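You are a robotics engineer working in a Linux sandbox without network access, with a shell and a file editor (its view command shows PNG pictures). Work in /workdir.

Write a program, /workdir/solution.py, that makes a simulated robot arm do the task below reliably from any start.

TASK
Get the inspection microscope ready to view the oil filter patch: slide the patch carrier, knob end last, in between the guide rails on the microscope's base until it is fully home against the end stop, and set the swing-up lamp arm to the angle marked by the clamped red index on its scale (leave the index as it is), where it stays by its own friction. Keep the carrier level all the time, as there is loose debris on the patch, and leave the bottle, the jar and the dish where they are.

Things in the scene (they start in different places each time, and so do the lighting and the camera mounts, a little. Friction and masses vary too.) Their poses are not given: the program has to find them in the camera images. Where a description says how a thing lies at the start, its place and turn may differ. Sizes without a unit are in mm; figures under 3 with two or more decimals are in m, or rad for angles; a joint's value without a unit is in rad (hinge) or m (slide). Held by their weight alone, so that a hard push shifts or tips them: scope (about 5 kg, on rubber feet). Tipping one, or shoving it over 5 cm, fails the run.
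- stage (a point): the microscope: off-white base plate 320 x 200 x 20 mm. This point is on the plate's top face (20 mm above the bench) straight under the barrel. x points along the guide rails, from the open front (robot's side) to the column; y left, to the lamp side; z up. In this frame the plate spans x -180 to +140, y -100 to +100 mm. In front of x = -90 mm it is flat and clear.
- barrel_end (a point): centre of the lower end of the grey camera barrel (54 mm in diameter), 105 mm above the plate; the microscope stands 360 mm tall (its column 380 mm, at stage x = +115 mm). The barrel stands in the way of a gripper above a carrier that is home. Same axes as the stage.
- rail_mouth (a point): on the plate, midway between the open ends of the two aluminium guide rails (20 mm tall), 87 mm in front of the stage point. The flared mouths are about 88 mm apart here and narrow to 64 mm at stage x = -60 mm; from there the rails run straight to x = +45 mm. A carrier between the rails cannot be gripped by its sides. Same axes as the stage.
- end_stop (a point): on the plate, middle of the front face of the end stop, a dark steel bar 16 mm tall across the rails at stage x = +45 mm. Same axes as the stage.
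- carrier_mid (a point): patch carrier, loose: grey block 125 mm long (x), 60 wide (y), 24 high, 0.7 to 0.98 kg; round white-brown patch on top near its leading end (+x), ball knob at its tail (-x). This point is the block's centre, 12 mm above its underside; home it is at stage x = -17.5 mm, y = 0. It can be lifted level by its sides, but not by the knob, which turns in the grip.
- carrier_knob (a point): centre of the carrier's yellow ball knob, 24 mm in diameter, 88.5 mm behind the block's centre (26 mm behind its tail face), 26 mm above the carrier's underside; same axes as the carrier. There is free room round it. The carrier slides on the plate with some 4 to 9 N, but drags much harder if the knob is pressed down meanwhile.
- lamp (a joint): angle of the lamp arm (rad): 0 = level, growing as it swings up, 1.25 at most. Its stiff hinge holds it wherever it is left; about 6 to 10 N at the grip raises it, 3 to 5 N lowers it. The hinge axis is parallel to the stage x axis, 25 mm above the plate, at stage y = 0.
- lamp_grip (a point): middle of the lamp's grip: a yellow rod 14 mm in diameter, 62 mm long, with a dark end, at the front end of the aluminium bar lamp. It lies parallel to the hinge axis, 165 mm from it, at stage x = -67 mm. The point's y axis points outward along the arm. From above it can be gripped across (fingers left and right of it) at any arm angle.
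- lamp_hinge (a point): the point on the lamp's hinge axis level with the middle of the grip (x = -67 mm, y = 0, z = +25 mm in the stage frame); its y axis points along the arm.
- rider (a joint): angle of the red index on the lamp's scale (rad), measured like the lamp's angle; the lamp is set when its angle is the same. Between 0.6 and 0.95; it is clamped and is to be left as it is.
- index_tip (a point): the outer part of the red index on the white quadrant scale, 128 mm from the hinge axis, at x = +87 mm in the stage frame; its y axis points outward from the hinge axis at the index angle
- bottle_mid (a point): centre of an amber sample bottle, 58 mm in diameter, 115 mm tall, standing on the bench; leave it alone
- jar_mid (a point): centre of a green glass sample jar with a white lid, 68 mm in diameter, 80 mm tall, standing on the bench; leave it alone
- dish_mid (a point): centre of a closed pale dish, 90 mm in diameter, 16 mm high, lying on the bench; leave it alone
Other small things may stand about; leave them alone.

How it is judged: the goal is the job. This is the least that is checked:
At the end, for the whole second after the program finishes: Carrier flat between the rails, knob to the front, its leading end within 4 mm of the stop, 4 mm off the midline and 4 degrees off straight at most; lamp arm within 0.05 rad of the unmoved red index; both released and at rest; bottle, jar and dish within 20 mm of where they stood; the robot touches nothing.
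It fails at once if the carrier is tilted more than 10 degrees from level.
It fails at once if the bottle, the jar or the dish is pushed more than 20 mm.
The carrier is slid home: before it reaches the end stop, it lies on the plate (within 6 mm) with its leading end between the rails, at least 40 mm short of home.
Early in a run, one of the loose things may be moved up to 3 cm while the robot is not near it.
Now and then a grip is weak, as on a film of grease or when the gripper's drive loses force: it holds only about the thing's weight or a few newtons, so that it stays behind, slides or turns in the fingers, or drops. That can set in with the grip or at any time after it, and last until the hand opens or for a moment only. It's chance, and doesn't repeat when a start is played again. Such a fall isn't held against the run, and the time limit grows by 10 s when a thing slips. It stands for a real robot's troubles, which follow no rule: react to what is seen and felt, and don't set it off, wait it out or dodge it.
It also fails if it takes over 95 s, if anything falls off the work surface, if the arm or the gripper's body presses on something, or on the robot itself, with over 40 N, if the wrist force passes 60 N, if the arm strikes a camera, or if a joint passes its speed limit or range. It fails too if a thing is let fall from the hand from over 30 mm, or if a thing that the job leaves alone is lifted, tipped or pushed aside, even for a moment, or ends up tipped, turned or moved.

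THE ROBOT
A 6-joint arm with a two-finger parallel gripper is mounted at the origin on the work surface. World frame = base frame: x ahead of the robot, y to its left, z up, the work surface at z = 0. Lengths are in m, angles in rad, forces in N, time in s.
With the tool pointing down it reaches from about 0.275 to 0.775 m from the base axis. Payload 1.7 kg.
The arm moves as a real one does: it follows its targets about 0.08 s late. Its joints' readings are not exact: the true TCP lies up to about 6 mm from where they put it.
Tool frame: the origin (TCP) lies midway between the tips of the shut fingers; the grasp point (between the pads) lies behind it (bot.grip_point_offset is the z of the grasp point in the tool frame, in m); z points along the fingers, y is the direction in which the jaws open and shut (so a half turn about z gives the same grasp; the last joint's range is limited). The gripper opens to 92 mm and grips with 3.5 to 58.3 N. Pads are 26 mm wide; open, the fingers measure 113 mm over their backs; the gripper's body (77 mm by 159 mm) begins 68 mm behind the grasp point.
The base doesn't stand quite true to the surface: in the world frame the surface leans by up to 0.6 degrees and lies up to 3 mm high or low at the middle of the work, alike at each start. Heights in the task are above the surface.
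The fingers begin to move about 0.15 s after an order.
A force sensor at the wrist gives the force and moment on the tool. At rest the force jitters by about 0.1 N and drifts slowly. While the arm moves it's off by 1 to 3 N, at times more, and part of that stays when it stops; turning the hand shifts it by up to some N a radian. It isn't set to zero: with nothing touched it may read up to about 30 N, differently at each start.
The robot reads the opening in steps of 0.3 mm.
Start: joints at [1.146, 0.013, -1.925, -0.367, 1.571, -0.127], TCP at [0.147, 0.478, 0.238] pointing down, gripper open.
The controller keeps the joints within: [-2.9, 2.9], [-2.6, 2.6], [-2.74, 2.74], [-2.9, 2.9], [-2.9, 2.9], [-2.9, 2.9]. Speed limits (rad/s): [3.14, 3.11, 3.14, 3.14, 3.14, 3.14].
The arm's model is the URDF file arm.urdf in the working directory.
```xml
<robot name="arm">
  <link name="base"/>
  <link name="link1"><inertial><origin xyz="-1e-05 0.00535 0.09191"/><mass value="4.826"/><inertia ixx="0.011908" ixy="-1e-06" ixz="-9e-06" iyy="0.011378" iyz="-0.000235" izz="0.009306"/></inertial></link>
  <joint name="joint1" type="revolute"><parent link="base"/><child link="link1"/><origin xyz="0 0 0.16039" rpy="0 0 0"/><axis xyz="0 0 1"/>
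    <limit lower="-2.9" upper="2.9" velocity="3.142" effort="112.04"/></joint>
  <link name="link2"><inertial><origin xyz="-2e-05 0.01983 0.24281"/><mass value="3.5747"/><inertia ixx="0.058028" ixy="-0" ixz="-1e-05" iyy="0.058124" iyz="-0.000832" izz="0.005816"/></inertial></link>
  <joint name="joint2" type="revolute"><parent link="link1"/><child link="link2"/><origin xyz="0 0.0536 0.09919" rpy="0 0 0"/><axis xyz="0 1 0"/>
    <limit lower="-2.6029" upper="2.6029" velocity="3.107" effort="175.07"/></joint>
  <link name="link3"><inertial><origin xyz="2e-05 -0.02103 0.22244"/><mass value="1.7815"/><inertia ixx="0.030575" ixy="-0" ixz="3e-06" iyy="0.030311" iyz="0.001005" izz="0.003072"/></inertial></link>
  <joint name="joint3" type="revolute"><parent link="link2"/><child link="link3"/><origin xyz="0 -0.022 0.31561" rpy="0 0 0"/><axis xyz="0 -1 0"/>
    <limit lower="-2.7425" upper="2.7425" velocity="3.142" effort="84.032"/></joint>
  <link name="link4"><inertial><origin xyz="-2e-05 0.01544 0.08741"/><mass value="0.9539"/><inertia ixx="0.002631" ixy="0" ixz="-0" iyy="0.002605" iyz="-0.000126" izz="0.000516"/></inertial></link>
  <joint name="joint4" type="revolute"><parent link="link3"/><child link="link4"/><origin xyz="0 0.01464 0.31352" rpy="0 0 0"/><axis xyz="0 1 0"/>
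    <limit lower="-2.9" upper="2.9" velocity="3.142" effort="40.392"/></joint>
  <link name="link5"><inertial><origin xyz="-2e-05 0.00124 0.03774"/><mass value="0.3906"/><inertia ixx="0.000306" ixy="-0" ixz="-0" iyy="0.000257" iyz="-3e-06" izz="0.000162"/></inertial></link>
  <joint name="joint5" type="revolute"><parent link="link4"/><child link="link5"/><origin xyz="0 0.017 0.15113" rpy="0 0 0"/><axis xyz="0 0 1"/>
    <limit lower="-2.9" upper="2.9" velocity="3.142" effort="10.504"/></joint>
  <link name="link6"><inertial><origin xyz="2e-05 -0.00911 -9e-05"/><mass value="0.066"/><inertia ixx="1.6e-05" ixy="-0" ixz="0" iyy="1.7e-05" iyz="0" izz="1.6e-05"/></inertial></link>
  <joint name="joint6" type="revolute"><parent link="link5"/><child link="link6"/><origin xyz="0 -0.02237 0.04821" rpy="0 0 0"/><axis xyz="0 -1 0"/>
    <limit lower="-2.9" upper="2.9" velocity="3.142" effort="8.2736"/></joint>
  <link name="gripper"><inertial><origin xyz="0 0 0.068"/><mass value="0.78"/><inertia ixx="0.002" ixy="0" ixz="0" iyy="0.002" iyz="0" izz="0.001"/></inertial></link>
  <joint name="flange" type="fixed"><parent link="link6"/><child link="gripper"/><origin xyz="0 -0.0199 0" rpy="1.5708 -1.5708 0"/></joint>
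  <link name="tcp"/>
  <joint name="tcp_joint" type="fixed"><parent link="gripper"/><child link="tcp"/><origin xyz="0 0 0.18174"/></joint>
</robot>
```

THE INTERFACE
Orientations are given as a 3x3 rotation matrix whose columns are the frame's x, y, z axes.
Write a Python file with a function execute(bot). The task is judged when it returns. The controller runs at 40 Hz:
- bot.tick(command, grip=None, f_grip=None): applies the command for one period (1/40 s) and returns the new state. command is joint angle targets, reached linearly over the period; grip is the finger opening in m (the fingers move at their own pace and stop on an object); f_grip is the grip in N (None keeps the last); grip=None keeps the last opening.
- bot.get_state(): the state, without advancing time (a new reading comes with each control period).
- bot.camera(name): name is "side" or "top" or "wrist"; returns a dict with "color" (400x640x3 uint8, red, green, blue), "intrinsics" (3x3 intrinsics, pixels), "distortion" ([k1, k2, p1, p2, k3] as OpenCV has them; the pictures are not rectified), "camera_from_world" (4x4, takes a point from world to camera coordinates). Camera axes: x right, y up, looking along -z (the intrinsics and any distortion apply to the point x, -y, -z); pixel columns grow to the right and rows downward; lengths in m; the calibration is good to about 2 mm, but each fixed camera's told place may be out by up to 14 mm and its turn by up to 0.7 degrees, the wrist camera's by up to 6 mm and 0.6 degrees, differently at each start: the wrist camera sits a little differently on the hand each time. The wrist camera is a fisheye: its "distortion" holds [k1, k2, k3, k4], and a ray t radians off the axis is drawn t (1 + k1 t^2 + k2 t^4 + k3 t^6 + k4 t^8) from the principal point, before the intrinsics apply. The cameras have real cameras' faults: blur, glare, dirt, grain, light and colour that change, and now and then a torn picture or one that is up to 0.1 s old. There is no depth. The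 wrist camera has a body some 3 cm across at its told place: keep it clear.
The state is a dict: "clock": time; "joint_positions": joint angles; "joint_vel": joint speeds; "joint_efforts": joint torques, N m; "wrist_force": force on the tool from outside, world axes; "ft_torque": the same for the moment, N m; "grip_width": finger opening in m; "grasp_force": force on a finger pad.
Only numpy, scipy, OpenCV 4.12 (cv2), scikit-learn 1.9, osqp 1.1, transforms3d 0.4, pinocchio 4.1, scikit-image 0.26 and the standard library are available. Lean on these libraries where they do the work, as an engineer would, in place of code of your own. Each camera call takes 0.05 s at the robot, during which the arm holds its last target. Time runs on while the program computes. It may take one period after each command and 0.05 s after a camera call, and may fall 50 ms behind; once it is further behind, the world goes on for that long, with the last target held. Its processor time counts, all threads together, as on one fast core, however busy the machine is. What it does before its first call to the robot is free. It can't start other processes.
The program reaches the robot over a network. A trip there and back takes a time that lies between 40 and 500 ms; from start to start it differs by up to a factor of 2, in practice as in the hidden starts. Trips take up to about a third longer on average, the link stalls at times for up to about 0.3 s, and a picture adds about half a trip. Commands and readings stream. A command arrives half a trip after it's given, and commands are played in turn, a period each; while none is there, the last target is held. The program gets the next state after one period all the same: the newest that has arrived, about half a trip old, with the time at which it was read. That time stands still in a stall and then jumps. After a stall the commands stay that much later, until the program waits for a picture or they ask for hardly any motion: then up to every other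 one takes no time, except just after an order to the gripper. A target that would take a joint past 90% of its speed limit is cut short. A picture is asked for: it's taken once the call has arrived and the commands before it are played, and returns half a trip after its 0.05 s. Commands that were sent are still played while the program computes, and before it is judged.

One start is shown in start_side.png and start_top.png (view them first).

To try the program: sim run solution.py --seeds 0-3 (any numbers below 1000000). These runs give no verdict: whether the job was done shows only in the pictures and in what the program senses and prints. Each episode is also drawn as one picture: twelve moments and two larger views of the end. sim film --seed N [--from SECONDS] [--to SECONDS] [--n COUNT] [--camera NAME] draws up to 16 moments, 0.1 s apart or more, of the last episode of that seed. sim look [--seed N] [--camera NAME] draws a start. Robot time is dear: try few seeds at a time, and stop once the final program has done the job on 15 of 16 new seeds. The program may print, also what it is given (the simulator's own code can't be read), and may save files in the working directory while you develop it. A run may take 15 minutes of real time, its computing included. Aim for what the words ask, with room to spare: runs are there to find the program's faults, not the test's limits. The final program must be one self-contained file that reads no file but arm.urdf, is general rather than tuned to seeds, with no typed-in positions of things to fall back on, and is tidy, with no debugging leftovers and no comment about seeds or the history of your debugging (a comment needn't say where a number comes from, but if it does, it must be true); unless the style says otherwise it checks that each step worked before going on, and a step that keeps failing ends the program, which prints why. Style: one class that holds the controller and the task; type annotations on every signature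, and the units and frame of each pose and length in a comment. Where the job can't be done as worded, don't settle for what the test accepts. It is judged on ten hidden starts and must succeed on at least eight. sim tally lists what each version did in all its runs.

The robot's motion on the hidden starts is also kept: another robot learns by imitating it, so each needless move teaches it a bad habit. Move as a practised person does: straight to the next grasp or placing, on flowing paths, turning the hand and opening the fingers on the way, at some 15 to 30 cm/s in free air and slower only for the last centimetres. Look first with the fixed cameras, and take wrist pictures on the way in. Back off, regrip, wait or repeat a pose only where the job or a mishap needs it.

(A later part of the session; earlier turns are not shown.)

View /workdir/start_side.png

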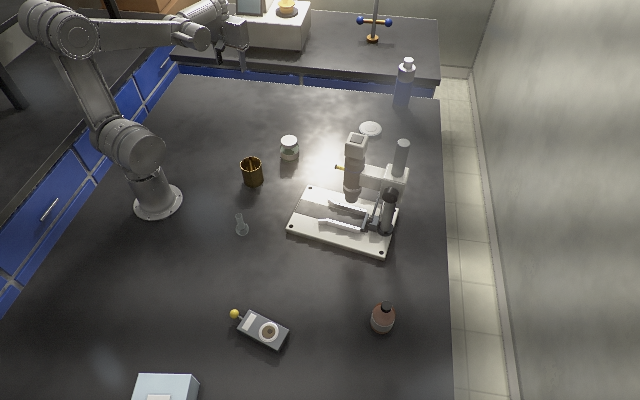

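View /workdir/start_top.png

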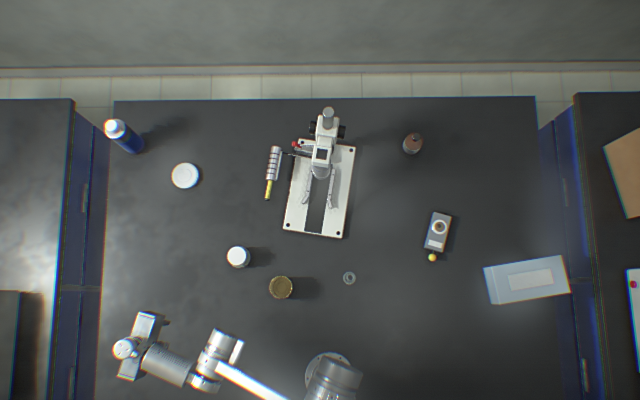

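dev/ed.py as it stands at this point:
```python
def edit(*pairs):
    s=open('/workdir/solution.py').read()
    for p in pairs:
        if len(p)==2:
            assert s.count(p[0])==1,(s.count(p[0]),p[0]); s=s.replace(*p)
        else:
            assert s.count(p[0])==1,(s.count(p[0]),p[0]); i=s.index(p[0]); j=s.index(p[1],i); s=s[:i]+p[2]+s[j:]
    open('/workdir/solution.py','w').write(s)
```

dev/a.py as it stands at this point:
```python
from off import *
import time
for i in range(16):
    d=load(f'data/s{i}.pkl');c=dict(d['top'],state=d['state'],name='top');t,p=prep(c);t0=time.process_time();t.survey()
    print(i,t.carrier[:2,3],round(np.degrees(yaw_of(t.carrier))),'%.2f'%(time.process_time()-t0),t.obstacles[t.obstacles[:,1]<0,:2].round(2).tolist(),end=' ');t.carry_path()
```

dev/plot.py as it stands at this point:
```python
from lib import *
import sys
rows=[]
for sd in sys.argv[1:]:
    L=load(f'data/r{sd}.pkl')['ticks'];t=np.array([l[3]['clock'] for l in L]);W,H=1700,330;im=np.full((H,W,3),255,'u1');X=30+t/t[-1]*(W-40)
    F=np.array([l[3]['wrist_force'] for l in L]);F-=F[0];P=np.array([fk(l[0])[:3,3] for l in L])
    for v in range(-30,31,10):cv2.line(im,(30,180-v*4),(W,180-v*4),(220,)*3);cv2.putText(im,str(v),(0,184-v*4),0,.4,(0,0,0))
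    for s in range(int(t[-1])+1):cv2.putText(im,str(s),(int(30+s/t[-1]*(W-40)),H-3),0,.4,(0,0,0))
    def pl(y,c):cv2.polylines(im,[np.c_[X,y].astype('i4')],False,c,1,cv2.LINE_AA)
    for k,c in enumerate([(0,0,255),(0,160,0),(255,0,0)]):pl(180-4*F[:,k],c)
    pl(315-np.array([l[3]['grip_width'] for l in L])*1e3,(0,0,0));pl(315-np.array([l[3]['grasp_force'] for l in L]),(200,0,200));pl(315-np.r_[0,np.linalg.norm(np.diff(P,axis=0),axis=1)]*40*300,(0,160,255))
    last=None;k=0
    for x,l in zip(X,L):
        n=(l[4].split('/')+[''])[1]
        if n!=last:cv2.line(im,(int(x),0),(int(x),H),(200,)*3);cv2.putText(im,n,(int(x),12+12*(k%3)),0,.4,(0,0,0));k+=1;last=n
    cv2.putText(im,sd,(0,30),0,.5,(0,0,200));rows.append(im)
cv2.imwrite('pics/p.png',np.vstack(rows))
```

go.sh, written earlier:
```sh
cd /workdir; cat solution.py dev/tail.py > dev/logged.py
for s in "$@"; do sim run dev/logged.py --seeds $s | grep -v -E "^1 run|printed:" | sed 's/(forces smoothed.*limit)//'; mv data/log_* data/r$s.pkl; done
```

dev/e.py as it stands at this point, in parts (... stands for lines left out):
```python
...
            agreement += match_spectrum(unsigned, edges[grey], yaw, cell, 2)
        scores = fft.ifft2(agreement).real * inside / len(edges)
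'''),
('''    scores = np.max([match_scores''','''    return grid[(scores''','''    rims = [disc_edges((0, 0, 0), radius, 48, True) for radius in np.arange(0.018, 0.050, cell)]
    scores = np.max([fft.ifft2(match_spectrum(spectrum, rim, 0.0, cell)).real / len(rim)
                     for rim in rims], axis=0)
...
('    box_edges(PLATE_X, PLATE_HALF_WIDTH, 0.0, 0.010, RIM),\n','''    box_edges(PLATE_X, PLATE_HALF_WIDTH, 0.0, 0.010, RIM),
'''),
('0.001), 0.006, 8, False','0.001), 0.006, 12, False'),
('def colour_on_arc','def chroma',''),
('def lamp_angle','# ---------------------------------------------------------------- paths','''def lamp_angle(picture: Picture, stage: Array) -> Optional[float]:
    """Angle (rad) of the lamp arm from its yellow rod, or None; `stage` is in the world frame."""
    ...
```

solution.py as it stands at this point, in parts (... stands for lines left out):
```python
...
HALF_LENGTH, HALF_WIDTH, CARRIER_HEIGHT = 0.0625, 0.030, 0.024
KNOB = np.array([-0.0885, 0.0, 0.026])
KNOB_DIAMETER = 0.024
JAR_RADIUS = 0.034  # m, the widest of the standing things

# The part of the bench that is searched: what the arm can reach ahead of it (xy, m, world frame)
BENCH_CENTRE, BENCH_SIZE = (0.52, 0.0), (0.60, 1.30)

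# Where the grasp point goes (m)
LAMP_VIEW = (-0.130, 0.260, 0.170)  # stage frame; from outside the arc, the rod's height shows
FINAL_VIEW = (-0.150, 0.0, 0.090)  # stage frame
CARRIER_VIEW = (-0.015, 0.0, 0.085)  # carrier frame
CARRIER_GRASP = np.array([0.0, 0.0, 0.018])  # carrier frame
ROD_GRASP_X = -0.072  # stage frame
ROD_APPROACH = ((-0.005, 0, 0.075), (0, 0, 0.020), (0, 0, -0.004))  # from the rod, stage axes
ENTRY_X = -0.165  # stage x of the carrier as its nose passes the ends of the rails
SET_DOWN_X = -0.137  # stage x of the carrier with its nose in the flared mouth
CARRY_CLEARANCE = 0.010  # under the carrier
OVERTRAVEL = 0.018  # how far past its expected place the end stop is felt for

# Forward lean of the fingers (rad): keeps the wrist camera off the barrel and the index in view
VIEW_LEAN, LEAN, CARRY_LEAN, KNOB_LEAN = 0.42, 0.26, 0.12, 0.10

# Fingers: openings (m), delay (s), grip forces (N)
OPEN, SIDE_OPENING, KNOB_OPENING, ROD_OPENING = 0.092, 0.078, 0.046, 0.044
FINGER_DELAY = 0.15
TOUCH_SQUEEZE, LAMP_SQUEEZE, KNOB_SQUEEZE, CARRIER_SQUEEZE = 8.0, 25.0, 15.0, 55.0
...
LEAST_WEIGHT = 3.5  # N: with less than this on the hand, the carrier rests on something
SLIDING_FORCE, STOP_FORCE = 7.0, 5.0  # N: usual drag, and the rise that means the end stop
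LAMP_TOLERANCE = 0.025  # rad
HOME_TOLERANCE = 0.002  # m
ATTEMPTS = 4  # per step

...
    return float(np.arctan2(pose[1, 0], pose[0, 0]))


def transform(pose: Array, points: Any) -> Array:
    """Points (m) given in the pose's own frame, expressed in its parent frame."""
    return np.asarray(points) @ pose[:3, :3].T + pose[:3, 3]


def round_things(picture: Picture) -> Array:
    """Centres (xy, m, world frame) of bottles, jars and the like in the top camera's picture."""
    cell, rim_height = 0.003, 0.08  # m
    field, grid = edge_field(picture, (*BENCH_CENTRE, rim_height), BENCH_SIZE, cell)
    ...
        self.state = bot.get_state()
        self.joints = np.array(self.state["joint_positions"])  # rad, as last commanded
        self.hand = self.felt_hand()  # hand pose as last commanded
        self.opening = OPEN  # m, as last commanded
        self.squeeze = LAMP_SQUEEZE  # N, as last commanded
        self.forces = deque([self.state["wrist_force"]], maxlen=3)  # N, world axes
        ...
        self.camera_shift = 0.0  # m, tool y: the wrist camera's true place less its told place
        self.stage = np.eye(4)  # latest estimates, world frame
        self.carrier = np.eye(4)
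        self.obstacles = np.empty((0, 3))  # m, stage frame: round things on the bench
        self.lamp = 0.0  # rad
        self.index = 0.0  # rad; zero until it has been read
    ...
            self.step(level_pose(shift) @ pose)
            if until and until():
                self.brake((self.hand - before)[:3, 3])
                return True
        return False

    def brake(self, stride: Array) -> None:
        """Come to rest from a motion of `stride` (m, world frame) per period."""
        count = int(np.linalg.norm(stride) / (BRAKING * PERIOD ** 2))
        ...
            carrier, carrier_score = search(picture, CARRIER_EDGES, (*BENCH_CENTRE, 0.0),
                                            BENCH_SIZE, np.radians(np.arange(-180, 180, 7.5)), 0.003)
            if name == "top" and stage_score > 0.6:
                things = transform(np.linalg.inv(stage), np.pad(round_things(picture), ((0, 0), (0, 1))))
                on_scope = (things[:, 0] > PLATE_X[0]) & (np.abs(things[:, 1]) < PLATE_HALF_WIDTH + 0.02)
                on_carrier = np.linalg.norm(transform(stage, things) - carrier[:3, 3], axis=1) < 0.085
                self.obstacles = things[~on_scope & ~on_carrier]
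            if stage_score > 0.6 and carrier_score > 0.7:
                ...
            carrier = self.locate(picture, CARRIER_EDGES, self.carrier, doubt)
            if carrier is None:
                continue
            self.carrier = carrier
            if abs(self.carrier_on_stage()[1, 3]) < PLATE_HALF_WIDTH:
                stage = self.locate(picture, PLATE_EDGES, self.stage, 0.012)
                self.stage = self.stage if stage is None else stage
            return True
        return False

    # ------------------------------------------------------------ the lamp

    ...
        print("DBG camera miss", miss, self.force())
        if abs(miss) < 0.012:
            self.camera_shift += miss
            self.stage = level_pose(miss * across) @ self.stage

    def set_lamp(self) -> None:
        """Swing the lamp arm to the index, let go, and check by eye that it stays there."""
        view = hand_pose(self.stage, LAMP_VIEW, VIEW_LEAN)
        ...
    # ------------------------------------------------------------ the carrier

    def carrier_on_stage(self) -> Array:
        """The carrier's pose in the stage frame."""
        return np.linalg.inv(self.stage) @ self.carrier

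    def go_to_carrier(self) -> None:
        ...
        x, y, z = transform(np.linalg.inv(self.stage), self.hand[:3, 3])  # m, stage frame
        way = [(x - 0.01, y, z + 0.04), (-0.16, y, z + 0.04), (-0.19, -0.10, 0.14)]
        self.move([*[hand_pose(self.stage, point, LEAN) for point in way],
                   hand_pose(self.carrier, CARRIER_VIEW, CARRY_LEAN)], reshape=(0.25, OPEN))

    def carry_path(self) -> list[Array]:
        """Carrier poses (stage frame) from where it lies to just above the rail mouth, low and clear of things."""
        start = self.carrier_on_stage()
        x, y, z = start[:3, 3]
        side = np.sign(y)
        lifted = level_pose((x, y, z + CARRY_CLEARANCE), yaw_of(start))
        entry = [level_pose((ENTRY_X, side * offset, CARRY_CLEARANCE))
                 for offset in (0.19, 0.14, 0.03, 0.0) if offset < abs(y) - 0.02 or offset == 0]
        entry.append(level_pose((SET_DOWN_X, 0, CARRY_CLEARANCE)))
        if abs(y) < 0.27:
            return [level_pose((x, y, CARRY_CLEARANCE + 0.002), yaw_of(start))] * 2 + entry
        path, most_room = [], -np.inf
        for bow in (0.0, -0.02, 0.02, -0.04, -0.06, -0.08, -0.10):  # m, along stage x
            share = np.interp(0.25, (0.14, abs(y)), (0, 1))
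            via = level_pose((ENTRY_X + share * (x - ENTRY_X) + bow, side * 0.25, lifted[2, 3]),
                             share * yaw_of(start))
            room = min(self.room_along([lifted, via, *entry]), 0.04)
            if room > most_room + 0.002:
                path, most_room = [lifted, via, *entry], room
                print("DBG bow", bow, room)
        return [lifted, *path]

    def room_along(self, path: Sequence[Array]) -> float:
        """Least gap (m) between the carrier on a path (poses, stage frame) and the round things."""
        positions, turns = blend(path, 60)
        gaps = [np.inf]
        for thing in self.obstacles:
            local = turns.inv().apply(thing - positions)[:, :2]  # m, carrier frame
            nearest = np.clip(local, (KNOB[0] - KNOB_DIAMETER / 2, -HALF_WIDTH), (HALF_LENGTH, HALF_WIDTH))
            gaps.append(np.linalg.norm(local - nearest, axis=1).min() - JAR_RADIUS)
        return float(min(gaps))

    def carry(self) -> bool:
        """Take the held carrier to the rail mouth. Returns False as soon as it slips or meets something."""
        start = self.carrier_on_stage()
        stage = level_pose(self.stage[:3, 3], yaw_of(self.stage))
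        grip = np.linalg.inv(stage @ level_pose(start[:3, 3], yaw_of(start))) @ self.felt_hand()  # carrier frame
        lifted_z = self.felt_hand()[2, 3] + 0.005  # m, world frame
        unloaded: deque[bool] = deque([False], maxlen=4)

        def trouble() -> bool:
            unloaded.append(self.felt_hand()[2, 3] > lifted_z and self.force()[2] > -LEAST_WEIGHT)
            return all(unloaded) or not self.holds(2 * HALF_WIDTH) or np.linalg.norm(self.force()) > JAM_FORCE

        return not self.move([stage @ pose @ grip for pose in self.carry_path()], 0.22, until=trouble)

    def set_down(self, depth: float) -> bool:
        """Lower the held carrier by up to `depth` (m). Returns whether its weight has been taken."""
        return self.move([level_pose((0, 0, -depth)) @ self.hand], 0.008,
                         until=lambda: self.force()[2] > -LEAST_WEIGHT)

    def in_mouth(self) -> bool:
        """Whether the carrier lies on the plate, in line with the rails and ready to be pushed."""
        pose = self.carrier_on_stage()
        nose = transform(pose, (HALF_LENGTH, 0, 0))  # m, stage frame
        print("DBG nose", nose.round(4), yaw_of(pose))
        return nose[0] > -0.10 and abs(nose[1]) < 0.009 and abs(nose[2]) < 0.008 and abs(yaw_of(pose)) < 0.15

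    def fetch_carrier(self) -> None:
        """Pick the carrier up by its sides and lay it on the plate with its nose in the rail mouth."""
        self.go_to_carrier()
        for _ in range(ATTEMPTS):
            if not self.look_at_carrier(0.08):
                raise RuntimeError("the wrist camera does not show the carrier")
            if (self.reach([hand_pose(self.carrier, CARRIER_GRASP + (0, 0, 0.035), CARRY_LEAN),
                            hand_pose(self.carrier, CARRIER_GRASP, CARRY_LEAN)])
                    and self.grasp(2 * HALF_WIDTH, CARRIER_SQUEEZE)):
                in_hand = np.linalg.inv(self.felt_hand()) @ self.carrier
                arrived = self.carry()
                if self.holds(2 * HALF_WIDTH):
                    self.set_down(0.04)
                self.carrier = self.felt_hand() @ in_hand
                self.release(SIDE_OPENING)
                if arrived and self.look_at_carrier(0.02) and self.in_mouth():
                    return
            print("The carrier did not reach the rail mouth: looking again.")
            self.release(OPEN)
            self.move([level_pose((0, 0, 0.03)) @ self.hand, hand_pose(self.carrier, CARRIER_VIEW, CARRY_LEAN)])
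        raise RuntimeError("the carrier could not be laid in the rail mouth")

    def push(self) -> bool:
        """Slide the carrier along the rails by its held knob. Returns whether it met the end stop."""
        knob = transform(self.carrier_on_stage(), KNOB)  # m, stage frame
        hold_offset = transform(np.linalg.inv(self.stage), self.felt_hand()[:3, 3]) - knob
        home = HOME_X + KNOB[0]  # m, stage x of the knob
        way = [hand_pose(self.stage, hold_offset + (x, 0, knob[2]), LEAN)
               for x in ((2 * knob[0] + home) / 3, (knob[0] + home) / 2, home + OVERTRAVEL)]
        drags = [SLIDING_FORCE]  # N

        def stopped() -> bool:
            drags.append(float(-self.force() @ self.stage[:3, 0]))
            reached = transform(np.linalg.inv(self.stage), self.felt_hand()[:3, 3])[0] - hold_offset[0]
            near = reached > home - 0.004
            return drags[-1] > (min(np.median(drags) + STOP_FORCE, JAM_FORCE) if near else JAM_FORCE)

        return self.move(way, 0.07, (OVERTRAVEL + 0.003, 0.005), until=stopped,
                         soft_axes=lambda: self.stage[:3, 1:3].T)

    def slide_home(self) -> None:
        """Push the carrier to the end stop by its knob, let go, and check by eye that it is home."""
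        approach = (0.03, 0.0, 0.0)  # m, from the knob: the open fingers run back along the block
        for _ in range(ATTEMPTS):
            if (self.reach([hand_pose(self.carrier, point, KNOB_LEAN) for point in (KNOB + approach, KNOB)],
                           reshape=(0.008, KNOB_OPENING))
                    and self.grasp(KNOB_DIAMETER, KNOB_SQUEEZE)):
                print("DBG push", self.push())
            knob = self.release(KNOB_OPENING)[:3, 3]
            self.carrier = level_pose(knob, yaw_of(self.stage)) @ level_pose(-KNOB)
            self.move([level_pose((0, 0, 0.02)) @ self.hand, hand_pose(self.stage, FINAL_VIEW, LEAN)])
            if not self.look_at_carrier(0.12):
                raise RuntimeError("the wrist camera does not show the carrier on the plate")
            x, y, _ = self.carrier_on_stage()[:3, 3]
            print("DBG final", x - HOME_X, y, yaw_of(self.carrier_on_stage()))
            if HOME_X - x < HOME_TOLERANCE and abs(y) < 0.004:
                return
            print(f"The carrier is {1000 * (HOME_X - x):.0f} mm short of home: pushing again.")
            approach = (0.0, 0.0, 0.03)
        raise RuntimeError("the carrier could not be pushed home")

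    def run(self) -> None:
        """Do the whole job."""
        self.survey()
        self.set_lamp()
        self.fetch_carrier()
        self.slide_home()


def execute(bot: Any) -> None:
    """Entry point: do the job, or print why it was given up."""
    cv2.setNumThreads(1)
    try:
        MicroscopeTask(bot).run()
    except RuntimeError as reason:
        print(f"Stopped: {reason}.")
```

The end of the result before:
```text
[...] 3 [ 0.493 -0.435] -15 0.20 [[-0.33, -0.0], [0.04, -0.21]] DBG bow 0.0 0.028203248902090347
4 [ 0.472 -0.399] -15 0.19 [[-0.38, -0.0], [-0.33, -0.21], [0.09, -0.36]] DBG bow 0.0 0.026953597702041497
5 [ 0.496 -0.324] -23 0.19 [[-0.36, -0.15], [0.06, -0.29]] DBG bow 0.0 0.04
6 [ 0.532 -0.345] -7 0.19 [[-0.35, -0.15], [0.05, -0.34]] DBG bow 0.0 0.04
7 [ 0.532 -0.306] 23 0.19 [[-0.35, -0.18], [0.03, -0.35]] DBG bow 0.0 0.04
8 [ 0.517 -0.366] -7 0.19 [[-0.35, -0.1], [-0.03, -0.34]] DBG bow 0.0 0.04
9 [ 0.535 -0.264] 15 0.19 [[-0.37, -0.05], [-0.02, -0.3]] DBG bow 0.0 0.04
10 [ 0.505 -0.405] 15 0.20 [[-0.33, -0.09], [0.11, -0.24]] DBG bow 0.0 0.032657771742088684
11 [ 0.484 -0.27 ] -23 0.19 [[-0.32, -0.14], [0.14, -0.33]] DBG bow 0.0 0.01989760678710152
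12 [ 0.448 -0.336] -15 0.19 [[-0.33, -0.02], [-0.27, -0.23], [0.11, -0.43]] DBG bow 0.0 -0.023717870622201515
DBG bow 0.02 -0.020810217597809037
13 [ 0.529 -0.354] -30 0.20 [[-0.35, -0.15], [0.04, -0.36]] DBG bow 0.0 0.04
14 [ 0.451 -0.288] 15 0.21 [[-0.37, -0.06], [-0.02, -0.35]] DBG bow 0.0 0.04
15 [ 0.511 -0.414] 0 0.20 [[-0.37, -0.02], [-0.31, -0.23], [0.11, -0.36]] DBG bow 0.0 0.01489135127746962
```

```bash
cd /workdir; cat > dev/e.py <<'E'
from ed import edit
edit(
('"""Centres (xy, m, world frame) of bottles, jars and the like in the top camera\'s picture."""','"""Bottles, jars and the like in the top camera\'s picture: rows of x, y, z (m, world frame), radius (m)."""'),
('    rims = [disc','def chroma','''    radii = np.arange(0.018, 0.050, cell)  # m
    rims = [disc_edges((0, 0, 0), radius, 48, True) for radius in radii]
    scores = np.array([fft.ifft2(match_spectrum(spectrum, rim, 0.0, cell)).real / len(rim) for rim in rims])
    best = scores.max(axis=0)
    peaks = (best == ndimage.maximum_filter(best, 15)) & (best > 0.68)
    return np.c_[grid[peaks], radii[scores[:, peaks].argmax(axis=0)]]


'''),
('JAR_RADIUS = 0.034  # m, the widest of the standing things\n',''),
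('np.empty((0, 3))  # m, stage frame: round things on the bench','np.empty((0, 4))  # round things: x, y, z (m, stage frame), radius (m)'),
('                things = transform','                self.obstacles =','''                things = round_things(picture)
                on_carrier = np.linalg.norm(things[:, :2] - carrier[:2, 3], axis=1) < 0.085
                things[:, :3] = transform(np.linalg.inv(stage), things[:, :3])
                on_scope = (things[:, 0] > PLATE_X[0]) & (np.abs(things[:, 1]) < PLATE_HALF_WIDTH + 0.02)
'''),
('ENTRY_X = -0.165','ENTRY_X = -0.161'),('0.0, 0.0, 0.018]','0.0, 0.0, 0.019]'),
('CARRY_CLEARANCE = 0.010  # under the carrier','CARRY_CLEARANCE, EDGE_CLEARANCE = 0.010, 0.018  # under the carrier: as a rule, over the plate\'s edge'),
('OPEN, SIDE_OPENING, KNOB_OPENING, ROD_OPENING = 0.092, 0.078,','SIDE_OPENING, KNOB_OPENING, ROD_OPENING = 0.082,'),
('self.opening = OPEN ','self.opening = float(self.state["grip_width"]) '),
('reshape=(0.25, OPEN)','reshape=(0.25, SIDE_OPENING)'),
('    def carry_path','    def run','''    def carry_path(self) -> list[Array]:
        """Carrier poses (stage frame) from where it lies to just above the rail mouth.

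        The path stays low, and bows no more than it must to keep clear of the things on the bench.
        """
        start = self.carrier_on_stage()
        x, y, z = start[:3, 3]
        side, yaw = np.sign(y), yaw_of(start)
        entry = [level_pose((ENTRY_X, side * min(abs(y), 0.03), EDGE_CLEARANCE)),
                 level_pose((ENTRY_X, 0, CARRY_CLEARANCE)), level_pose((SET_DOWN_X, 0, CARRY_CLEARANCE))]
        if abs(y) < 0.14:
            return [level_pose((x, y, EDGE_CLEARANCE), yaw), level_pose((ENTRY_X, y, EDGE_CLEARANCE)), *entry]
        share = np.linspace(0, 1, 12)
        ys = y + share * (side * PLATE_HALF_WIDTH - y)
        zs = np.interp(np.abs(ys), (0.16, 0.26), (EDGE_CLEARANCE, z + CARRY_CLEARANCE))
        paths = []
        for bow in sorted(np.linspace(-0.08, 0.08, 17), key=abs):  # m, along stage x
            xs = x + share * (ENTRY_X - x) + bow * np.sin(np.pi * share)
            paths.append([*map(level_pose, np.c_[xs, ys, zs], yaw * (1 - share)), *entry])
            if self.room_along(paths[-1]) > ROOM:
                break
        print("DBG room", len(paths), np.round([self.room_along(p) for p in paths], 3).max(), np.round([self.room_along(p) for p in paths], 3).argmax())
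        return max(paths, key=lambda path: round(self.room_along(path), 3))

    def room_along(self, path: Sequence[Array]) -> float:
        """Least gap (m) between the carrier on a path (poses, stage frame) and the round things."""
        positions, turns = blend(path, 60)
        extent = (KNOB[0] - KNOB_DIAMETER / 2, -HALF_WIDTH), (HALF_LENGTH, HALF_WIDTH)  # m, carrier frame
        gaps = [1.0]
        for *centre, radius in self.obstacles:
            local = turns.inv().apply(centre - positions)[:, :2]  # m, carrier frame
            gaps.append(np.linalg.norm(local - np.clip(local, *extent), axis=1).min() - radius)
        return float(min(gaps))

    def carry(self, in_hand: Array) -> bool:
        """Take the carrier, held at pose `in_hand` (hand frame), to the rail mouth.

        Stops and returns False if it slips, the grip weakens, or it meets something.
        """
        start = self.carrier_on_stage()
        stage = level_pose(self.stage[:3, 3], yaw_of(self.stage))
        grip = np.linalg.inv(stage @ level_pose(start[:3, 3], yaw_of(start))) @ self.felt_hand()  # carrier frame
        lifted_z = self.felt_hand()[2, 3] + 0.005  # m, world frame
        doubts = deque([False], maxlen=4)

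        def trouble() -> bool:
            if not self.holds(2 * HALF_WIDTH) or np.linalg.norm(self.force()) > JAM_FORCE:
                return True
            self.carrier = self.felt_hand() @ in_hand
            unloaded = self.felt_hand()[2, 3] > lifted_z and self.force()[2] > -LEAST_WEIGHT
            doubts.append(unloaded or self.state["grasp_force"] < CARRIER_SQUEEZE / 2)
            y = transform(np.linalg.inv(stage), self.hand[:3, 3])[1]  # m, stage frame
            over_edge = 0.085 < abs(y) < 0.165  # it cannot be put down level there
            return all(doubts) and not over_edge

        return not self.move([stage @ pose @ grip for pose in self.carry_path()], 0.22, until=trouble)

    def set_down(self) -> bool:
        """Lower the held carrier until its weight is taken. Returns whether that was felt."""
        _, y, z = self.carrier_on_stage()[:3, 3]
        height = z if abs(y) < PLATE_HALF_WIDTH + HALF_WIDTH else z + PLATE_HEIGHT  # m
        beyond = 0.008  # m
        return self.move([level_pose((0, 0, -max(height, 0) - beyond)) @ self.hand], 0.08,
                         (CARRY_CLEARANCE + beyond, 0.009), lambda: self.force()[2] > -LEAST_WEIGHT)

    def in_mouth(self) -> bool:
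        """Whether the carrier lies on the plate, in line with the rails and ready to be pushed."""
        pose = self.carrier_on_stage()
        nose = transform(pose, (HALF_LENGTH, 0, 0))  # m, stage frame
        print("DBG nose", nose.round(4), round(yaw_of(pose), 3))
        return nose[0] > -0.09 and abs(nose[1]) < 0.009 and abs(yaw_of(pose)) < 0.15

    def fetch_carrier(self) -> None:
        """Pick the carrier up by its sides and lay it on the plate with its nose in the rail mouth."""
        self.go_to_carrier()
        grasp_point = CARRIER_GRASP.copy()  # m, carrier frame
        for _ in range(ATTEMPTS):
            if not self.look_at_carrier(0.09):
                raise RuntimeError("the wrist camera does not show the carrier")
            if self.in_mouth():
                return
            if not self.reach([hand_pose(self.carrier, grasp_point + (0, 0, rise), CARRY_LEAN)
                               for rise in (0.035, 0.0)]):
                grasp_point[2] += 0.002
            elif self.grasp(2 * HALF_WIDTH, CARRIER_SQUEEZE):
                hand = self.felt_hand()
                under_hand = level_pose(hand[:3, 3], yaw_of(hand))  # the jaws centre and align the block
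                offset = transform(np.linalg.inv(under_hand), self.carrier[:3, 3]) * (1, 0, 1)  # m
                self.carrier = under_hand @ level_pose(offset)
                in_hand = np.linalg.inv(hand) @ self.carrier
                arrived = self.carry(in_hand)
                if self.holds(2 * HALF_WIDTH) and self.set_down() and arrived:
                    holding = self.release(SIDE_OPENING)
                    print("DBG dz", holding[2, 3] - hand[2, 3], hand[2, 3])
                    self.carrier = holding @ in_hand
                    if self.look_at_carrier(0.015):
                        self.centre_camera(holding, self.carrier)
                    self.carrier = level_pose(self.carrier[:3, 3], yaw_of(holding))
                    if self.in_mouth():
                        return
            print("The carrier did not reach the rail mouth: gripping it again.")
            self.release(SIDE_OPENING)
            self.move([level_pose((0, 0, 0.04)) @ self.hand, hand_pose(self.carrier, CARRIER_VIEW, CARRY_LEAN)])
        raise RuntimeError("the carrier could not be laid in the rail mouth")

    def push(self) -> bool:
        """Slide the carrier along the rails by its held knob. Returns whether the end stop was felt."""
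        to_stage = np.linalg.inv(self.stage)
        knob = transform(self.carrier_on_stage(), KNOB)  # m, stage frame
        hold_offset = transform(to_stage, self.felt_hand()[:3, 3]) - knob  # m, stage axes
        home = HOME_X + KNOB[0]  # m, stage x of the knob
        way = [hand_pose(self.stage, hold_offset + (x, 0, knob[2]), LEAN)
               for x in ((knob[0] + home) / 2, (knob[0] + 2 * home) / 3, home + OVERTRAVEL)]
        drags = [SLIDING_FORCE]  # N, on the way

        def near_home() -> bool:
            return transform(to_stage, self.felt_hand()[:3, 3])[0] - hold_offset[0] > home - 0.004

        def stopped() -> bool:
            drag = float(-self.force() @ self.stage[:3, 0])  # N
            if not near_home():
                drags.append(drag)
            limit = max(np.median(drags[-20:]), SLIDING_FORCE) + STOP_FORCE if near_home() else JAM_FORCE
            return drag > limit or not self.holds(KNOB_DIAMETER)

        return (self.move(way, 0.08, (OVERTRAVEL + 0.003, 0.005), stopped, lambda: self.stage[:3, 1:3].T)
                and near_home() and self.holds(KNOB_DIAMETER))

    def slide_home(self) -> None:
        """Push the carrier to the end stop by its knob, let go, and check by eye that it is home."""
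        for _ in range(ATTEMPTS):
            # Fingers that still flank the block run back along it; otherwise they come from above.
            flanking = self.hand[2, 3] < self.carrier[2, 3] + 0.045
            via = KNOB + ((0.03, 0, 0) if flanking else (0, 0, 0.05))  # m, carrier frame
            felt_stop = (self.reach([hand_pose(self.carrier, point, KNOB_LEAN if flanking else LEAN)
                                     for point in (via, KNOB)], reshape=(0.008, KNOB_OPENING))
                         and self.grasp(KNOB_DIAMETER, KNOB_SQUEEZE) and self.push())
            holding = self.release(max(KNOB_OPENING, self.opening))
            self.carrier = level_pose(holding[:3, 3], yaw_of(self.stage)) @ level_pose(-KNOB)
            print("DBG felt", felt_stop, self.carrier_on_stage()[0, 3] - HOME_X)
            self.move([level_pose((0, 0, 0.025)) @ self.hand, hand_pose(self.carrier, FINAL_VIEW, LEAN)])
            if not self.look_at_carrier(0.015 if felt_stop else 0.06):
                if not felt_stop:
                    raise RuntimeError("the wrist camera does not show the carrier on the plate")
                print("The end stop was felt, but the picture is too poor to confirm it.")
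                return
            x, y, _ = self.carrier_on_stage()[:3, 3]
            print("DBG final", x - HOME_X, y, yaw_of(self.carrier_on_stage()))
            if HOME_X - x < HOME_TOLERANCE and abs(y) < 0.005:
                return
            print(f"The carrier is {1000 * (HOME_X - x):.0f} mm short of home: pushing again.")
        raise RuntimeError("the carrier could not be pushed home")

'''),
('FINAL_VIEW = (-0.150, 0.0, 0.090)  # stage frame','FINAL_VIEW = (-0.130, 0.0, 0.090)  # carrier frame'),
('HOME_TOLERANCE = 0.002 ','HOME_TOLERANCE = 0.0025 '),
('OVERTRAVEL = 0.018','ROOM = 0.040  # wanted between the moving carrier and other things\nOVERTRAVEL = 0.015'),
('            self.stage = level_pose(miss * across) @ self.stage\n','            self.stage = level_pose(miss * across) @ self.stage\n            self.carrier = level_pose(miss * across) @ self.carrier\n'),
('''            self.carrier = carrier
            if abs(''','''            return True
        return False

    # ------------------------------------------------------------ the lamp''','''            x, y, z = carrier[:3, 3]
            if abs(transform(np.linalg.inv(self.stage), (x, y, z))[1]) < PLATE_HALF_WIDTH:
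                stage = self.locate(picture, PLATE_EDGES, self.stage, 0.008)
                self.stage = self.stage if stage is None else stage
            else:  # height is the least sure: average it with the plate's foot and the nominal bench
                z = (z + (self.stage[2, 3] - PLATE_HEIGHT) + 0.0) / 3
            self.carrier = level_pose((x, y, z), yaw_of(carrier))
'''),
('''        """The carrier's pose in the stage frame."""
        return np.linalg.inv(self.stage) @ self.carrier''','''        """The carrier's pose in the stage frame, with the stage taken as level."""
        return np.linalg.inv(levelled(self.stage)) @ levelled(self.carrier)'''),
('def transform(','''def levelled(pose: Array) -> Array:
    """The pose with its roll and pitch removed, in the same frame."""
    return level_pose(pose[:3, 3], yaw_of(pose))


def transform('''),
('''        start = self.carrier_on_stage()
        stage = level_pose''','        lifted_z =','''        stage = levelled(self.stage)
        grip = np.linalg.inv(in_hand)  # the hand's pose, carrier frame
'''),
('level_pose(hand[:3, 3], yaw_of(hand))  #','levelled(hand)  #'),
('''        to_stage = np.linalg.inv(self.stage)
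        knob =''','''        stage = levelled(self.stage)
        to_stage = np.linalg.inv(stage)
        knob ='''),('hand_pose(self.stage, hold_offset','hand_pose(stage, hold_offset'),('@ self.stage[:3, 0])','@ stage[:3, 0])'),('lambda: self.stage[:3, 1:3].T','lambda: stage[:3, 1:3].T'),
('''        self.slide_home()
''','''        self.slide_home()
        print("Done: the lamp is at the index and the carrier is home.")
'''),
)
E
python dev/e.py; OMP_NUM_THREADS=1 python dev/a.py | grep -o "DBG.*" | tr '\n' ';'; bash dev/go.sh 0 9 11 12 | cut -c1-110; python dev/plot.py 0 9 11 12
```

View /workdir/pics/p.png

```text
DBG room 1 0.06 0;DBG room 1 0.072 0;DBG room 17 0.036 16;DBG room 1 0.045 0;DBG room 1 0.054 0;DBG room 1 0.074 0;DBG room 1 0.067 0;DBG room 1 0.047 0;DBG room 1 0.046 0;DBG room 1 0.07 0;DBG room 1 0.05 0;DBG room 7 0.04 4;DBG room 17 0.032 10;DBG room 1 0.058 0;DBG room 1 0.081 0;DBG room 1 0.049 0;seed 0: ran (24.02 s, 0.45 s of it while the program computed)
  peaks : {'wrist_N': 22.32, 'joint_speed': 0.29}
    DBG fit 196 [ 0.6648 -0.0373  0.0147] [  0.8  -0.3 -11.3] 0.84
    DBG lamp 0.05399999999999994 index 0.8350000000000003 t 3.2167
    DBG fit 196 [ 0.6644 -0.0383  0.0159] [ -0.1  -0.3 -11.1] 0.6
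    DBG lamp 0.8439999999999992 index 0.8350000000000003 t 8.25
    DBG camera miss -0.0012576958036352342 [ 0.17265384  0.37158451 -0.0303681 ]
    DBG fit 136 [ 0.543  -0.3219 -0.002 ] [ 0.2  0.  17.2] 0.48
    DBG nose [-0.0096 -0.2733 -0.018 ] 0.493
    DBG room 1 0.06 0
    DBG dz 0.018152359605358305 0.016424112317605828
    DBG fit 136 [ 0.5332 -0.0119  0.0206] [  0.    0.1 -10.6] 0.66
    DBG fit 196 [ 0.6662 -0.0382  0.0196] [  0.6  -0.3 -11.5] 0.69
    DBG camera miss -0.0006838828606320273 [ 0.58994466 -0.59561259 -0.00452975]
    DBG nose [-0.073  -0.0002  0.001 ] 0.007
    DBG felt True -0.0005470451576403274
    DBG fit 136 [ 0.6485 -0.0341  0.0194] [ -0.2   0.2 -11. ] 0.7
    DBG fit 196 [ 0.666  -0.036   0.0196] [  0.7  -0.2 -11.3] 0.95
    DBG final -0.0001216264226441971 -0.0015825757008178787 0.003975318520156705
    Done: the lamp is at the index and the carrier is home.
seed 0 drawn, picture: /workdir/pics/film_25_0.png
seed 9: ran (24.41 s, 0.42 s of it while the program computed)
  peaks : {'wrist_N': 24.07, 'joint_speed': 0.25}
    DBG fit 196 [0.678  0.0188 0.0204] [ 0.3 -0.6  5.7] 0.84
    DBG lamp 0.2359999999999998 index 0.9460000000000004 t 2.9833
    DBG fit 196 [0.6791 0.0188 0.0212] [-0.  -0.5  5.7] 0.53
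    DBG lamp 0.9479999999999992 index 0.9460000000000004 t 7.9167
    DBG camera miss -0.0018779512400305906 [-0.11445274 -0.39370982 -0.00704831]
    DBG fit 136 [ 0.5394 -0.2657  0.0018] [-0.   0.  13.4] 0.8
    DBG nose [-0.1055 -0.2626 -0.0202] 0.133
    DBG room 1 0.051 0
    DBG dz 0.018578327082790377 0.019444341259339123
    DBG fit 136 [0.5441 0.0066 0.0212] [ 0.2 -0.2  5.9] 0.59
    DBG fit 196 [0.6788 0.0199 0.0218] [-0.8 -0.5  5.5] 0.67
    DBG camera miss -0.00017503978052560868 [-0.07590383  0.16998472  0.21803147]
    DBG nose [-0.0728 -0.     -0.0005] 0.005
    DBG felt True 0.003956976089980621
    DBG fit 136 [0.6625 0.0194 0.0205] [0.1 0.2 6.2] 0.56
    DBG fit 196 [0.68   0.0199 0.022 ] [ 0.1 -0.8  5.7] 0.93
    DBG final 7.827834481770324e-05 0.0011964837590349442 0.008751611560151957
    Done: the lamp is at the index and the carrier is home.
seed 9 drawn, picture: /workdir/pics/film_26_9.png
seed 11: ran (24.27 s, 0.38 s of it while the program computed)
  peaks : {'wrist_N': 24.58, 'joint_speed': 0.26}
    DBG fit 196 [0.6459 0.0118 0.015 ] [  0.2  -0.1 -11.7] 0.87
    DBG lamp 0.06799999999999992 index 0.7930000000000003 t 3.0083
    DBG fit 196 [0.6466 0.0111 0.0164] [  0.   -0.2 -11.4] 0.68
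    DBG lamp 0.7879999999999993 index 0.7930000000000003 t 7.9667
    DBG camera miss -0.0010391561633527138 [0.01436579 0.0062808  0.57127979]
    DBG fit 136 [ 0.4859 -0.2512 -0.0033] [  0.   -0.3 -20.1] 0.78
    DBG nose [-0.0439 -0.2993 -0.0187] -0.151
    DBG room 7 0.04 4
    DBG dz 0.018560515285523056 0.01606748831268029
    DBG fit 136 [0.5144 0.0381 0.0149] [  0.1  -0.3 -11.2] 0.51
    DBG fit 196 [0.6487 0.0116 0.0159] [ -0.4  -0.3 -11.3] 0.7
    DBG camera miss -0.0010950483297528465 [0.10104237 0.15111121 0.19187448]
    DBG nose [-0.0744 -0.0005 -0.001 ] -0.001
    DBG felt True 0.0003000105801523184
    DBG fit 136 [0.6336 0.0154 0.0116] [  0.1   0.3 -12. ] 0.64
    DBG fit 196 [0.6492 0.0123 0.0158] [ -0.1  -0.3 -11.3] 0.91
    DBG final 0.0016169970658862914 -4.53412286769983e-05 -0.012968415468117663
    Done: the lamp is at the index and the carrier is home.
seed 11 drawn, picture: /workdir/pics/film_27_11.png
seed 12: ran (25.52 s, 0.42 s of it while the program computed)
  peaks : {'wrist_N': 23.85, 'joint_speed': 0.26}
    DBG fit 196 [0.6182 0.121  0.0172] [ 0.7 -0.4 -7.9] 0.86
    DBG lamp 0.26999999999999974 index 0.9270000000000004 t 2.8833
    DBG fit 196 [0.6195 0.1209 0.0175] [-0.2 -0.6 -7.7] 0.52
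    DBG lamp 0.9439999999999992 index 0.9270000000000004 t 7.9833
    DBG camera miss 0.00024600859665662155 [0.43296192 0.05149208 0.47465016]
    DBG fit 136 [ 0.4351 -0.344   0.0052] [  0.   -0.3 -14.4] 0.9
    DBG nose [-0.0587 -0.4925 -0.0166] -0.118
    DBG room 17 0.032 12
    DBG dz 0.01722169832906327 0.019440432076711305
    DBG fit 136 [0.4858 0.1395 0.0222] [ 0.2  0.1 -7.2] 0.69
    DBG fit 196 [0.6214 0.1204 0.021 ] [-0.3 -0.3 -8.2] 0.59
    DBG camera miss 6.50008864770385e-05 [ 0.05477135 -0.26611358  0.20294123]
    DBG nose [-0.0745  0.0001  0.0012] 0.009
    DBG felt True -0.0005337770376085543
    DBG fit 136 [0.6036 0.123  0.0217] [ 0.2  0.6 -8.5] 0.63
    DBG fit 196 [0.6212 0.1206 0.0216] [ 0.9 -0.3 -7.9] 0.84
    DBG final -0.00025551460174295937 -5.1498281294831694e-05 -0.009049190967875724
    Done: the lamp is at the index and the carrier is home.
seed 12 drawn, picture: /workdir/pics/film_28_12.png
```

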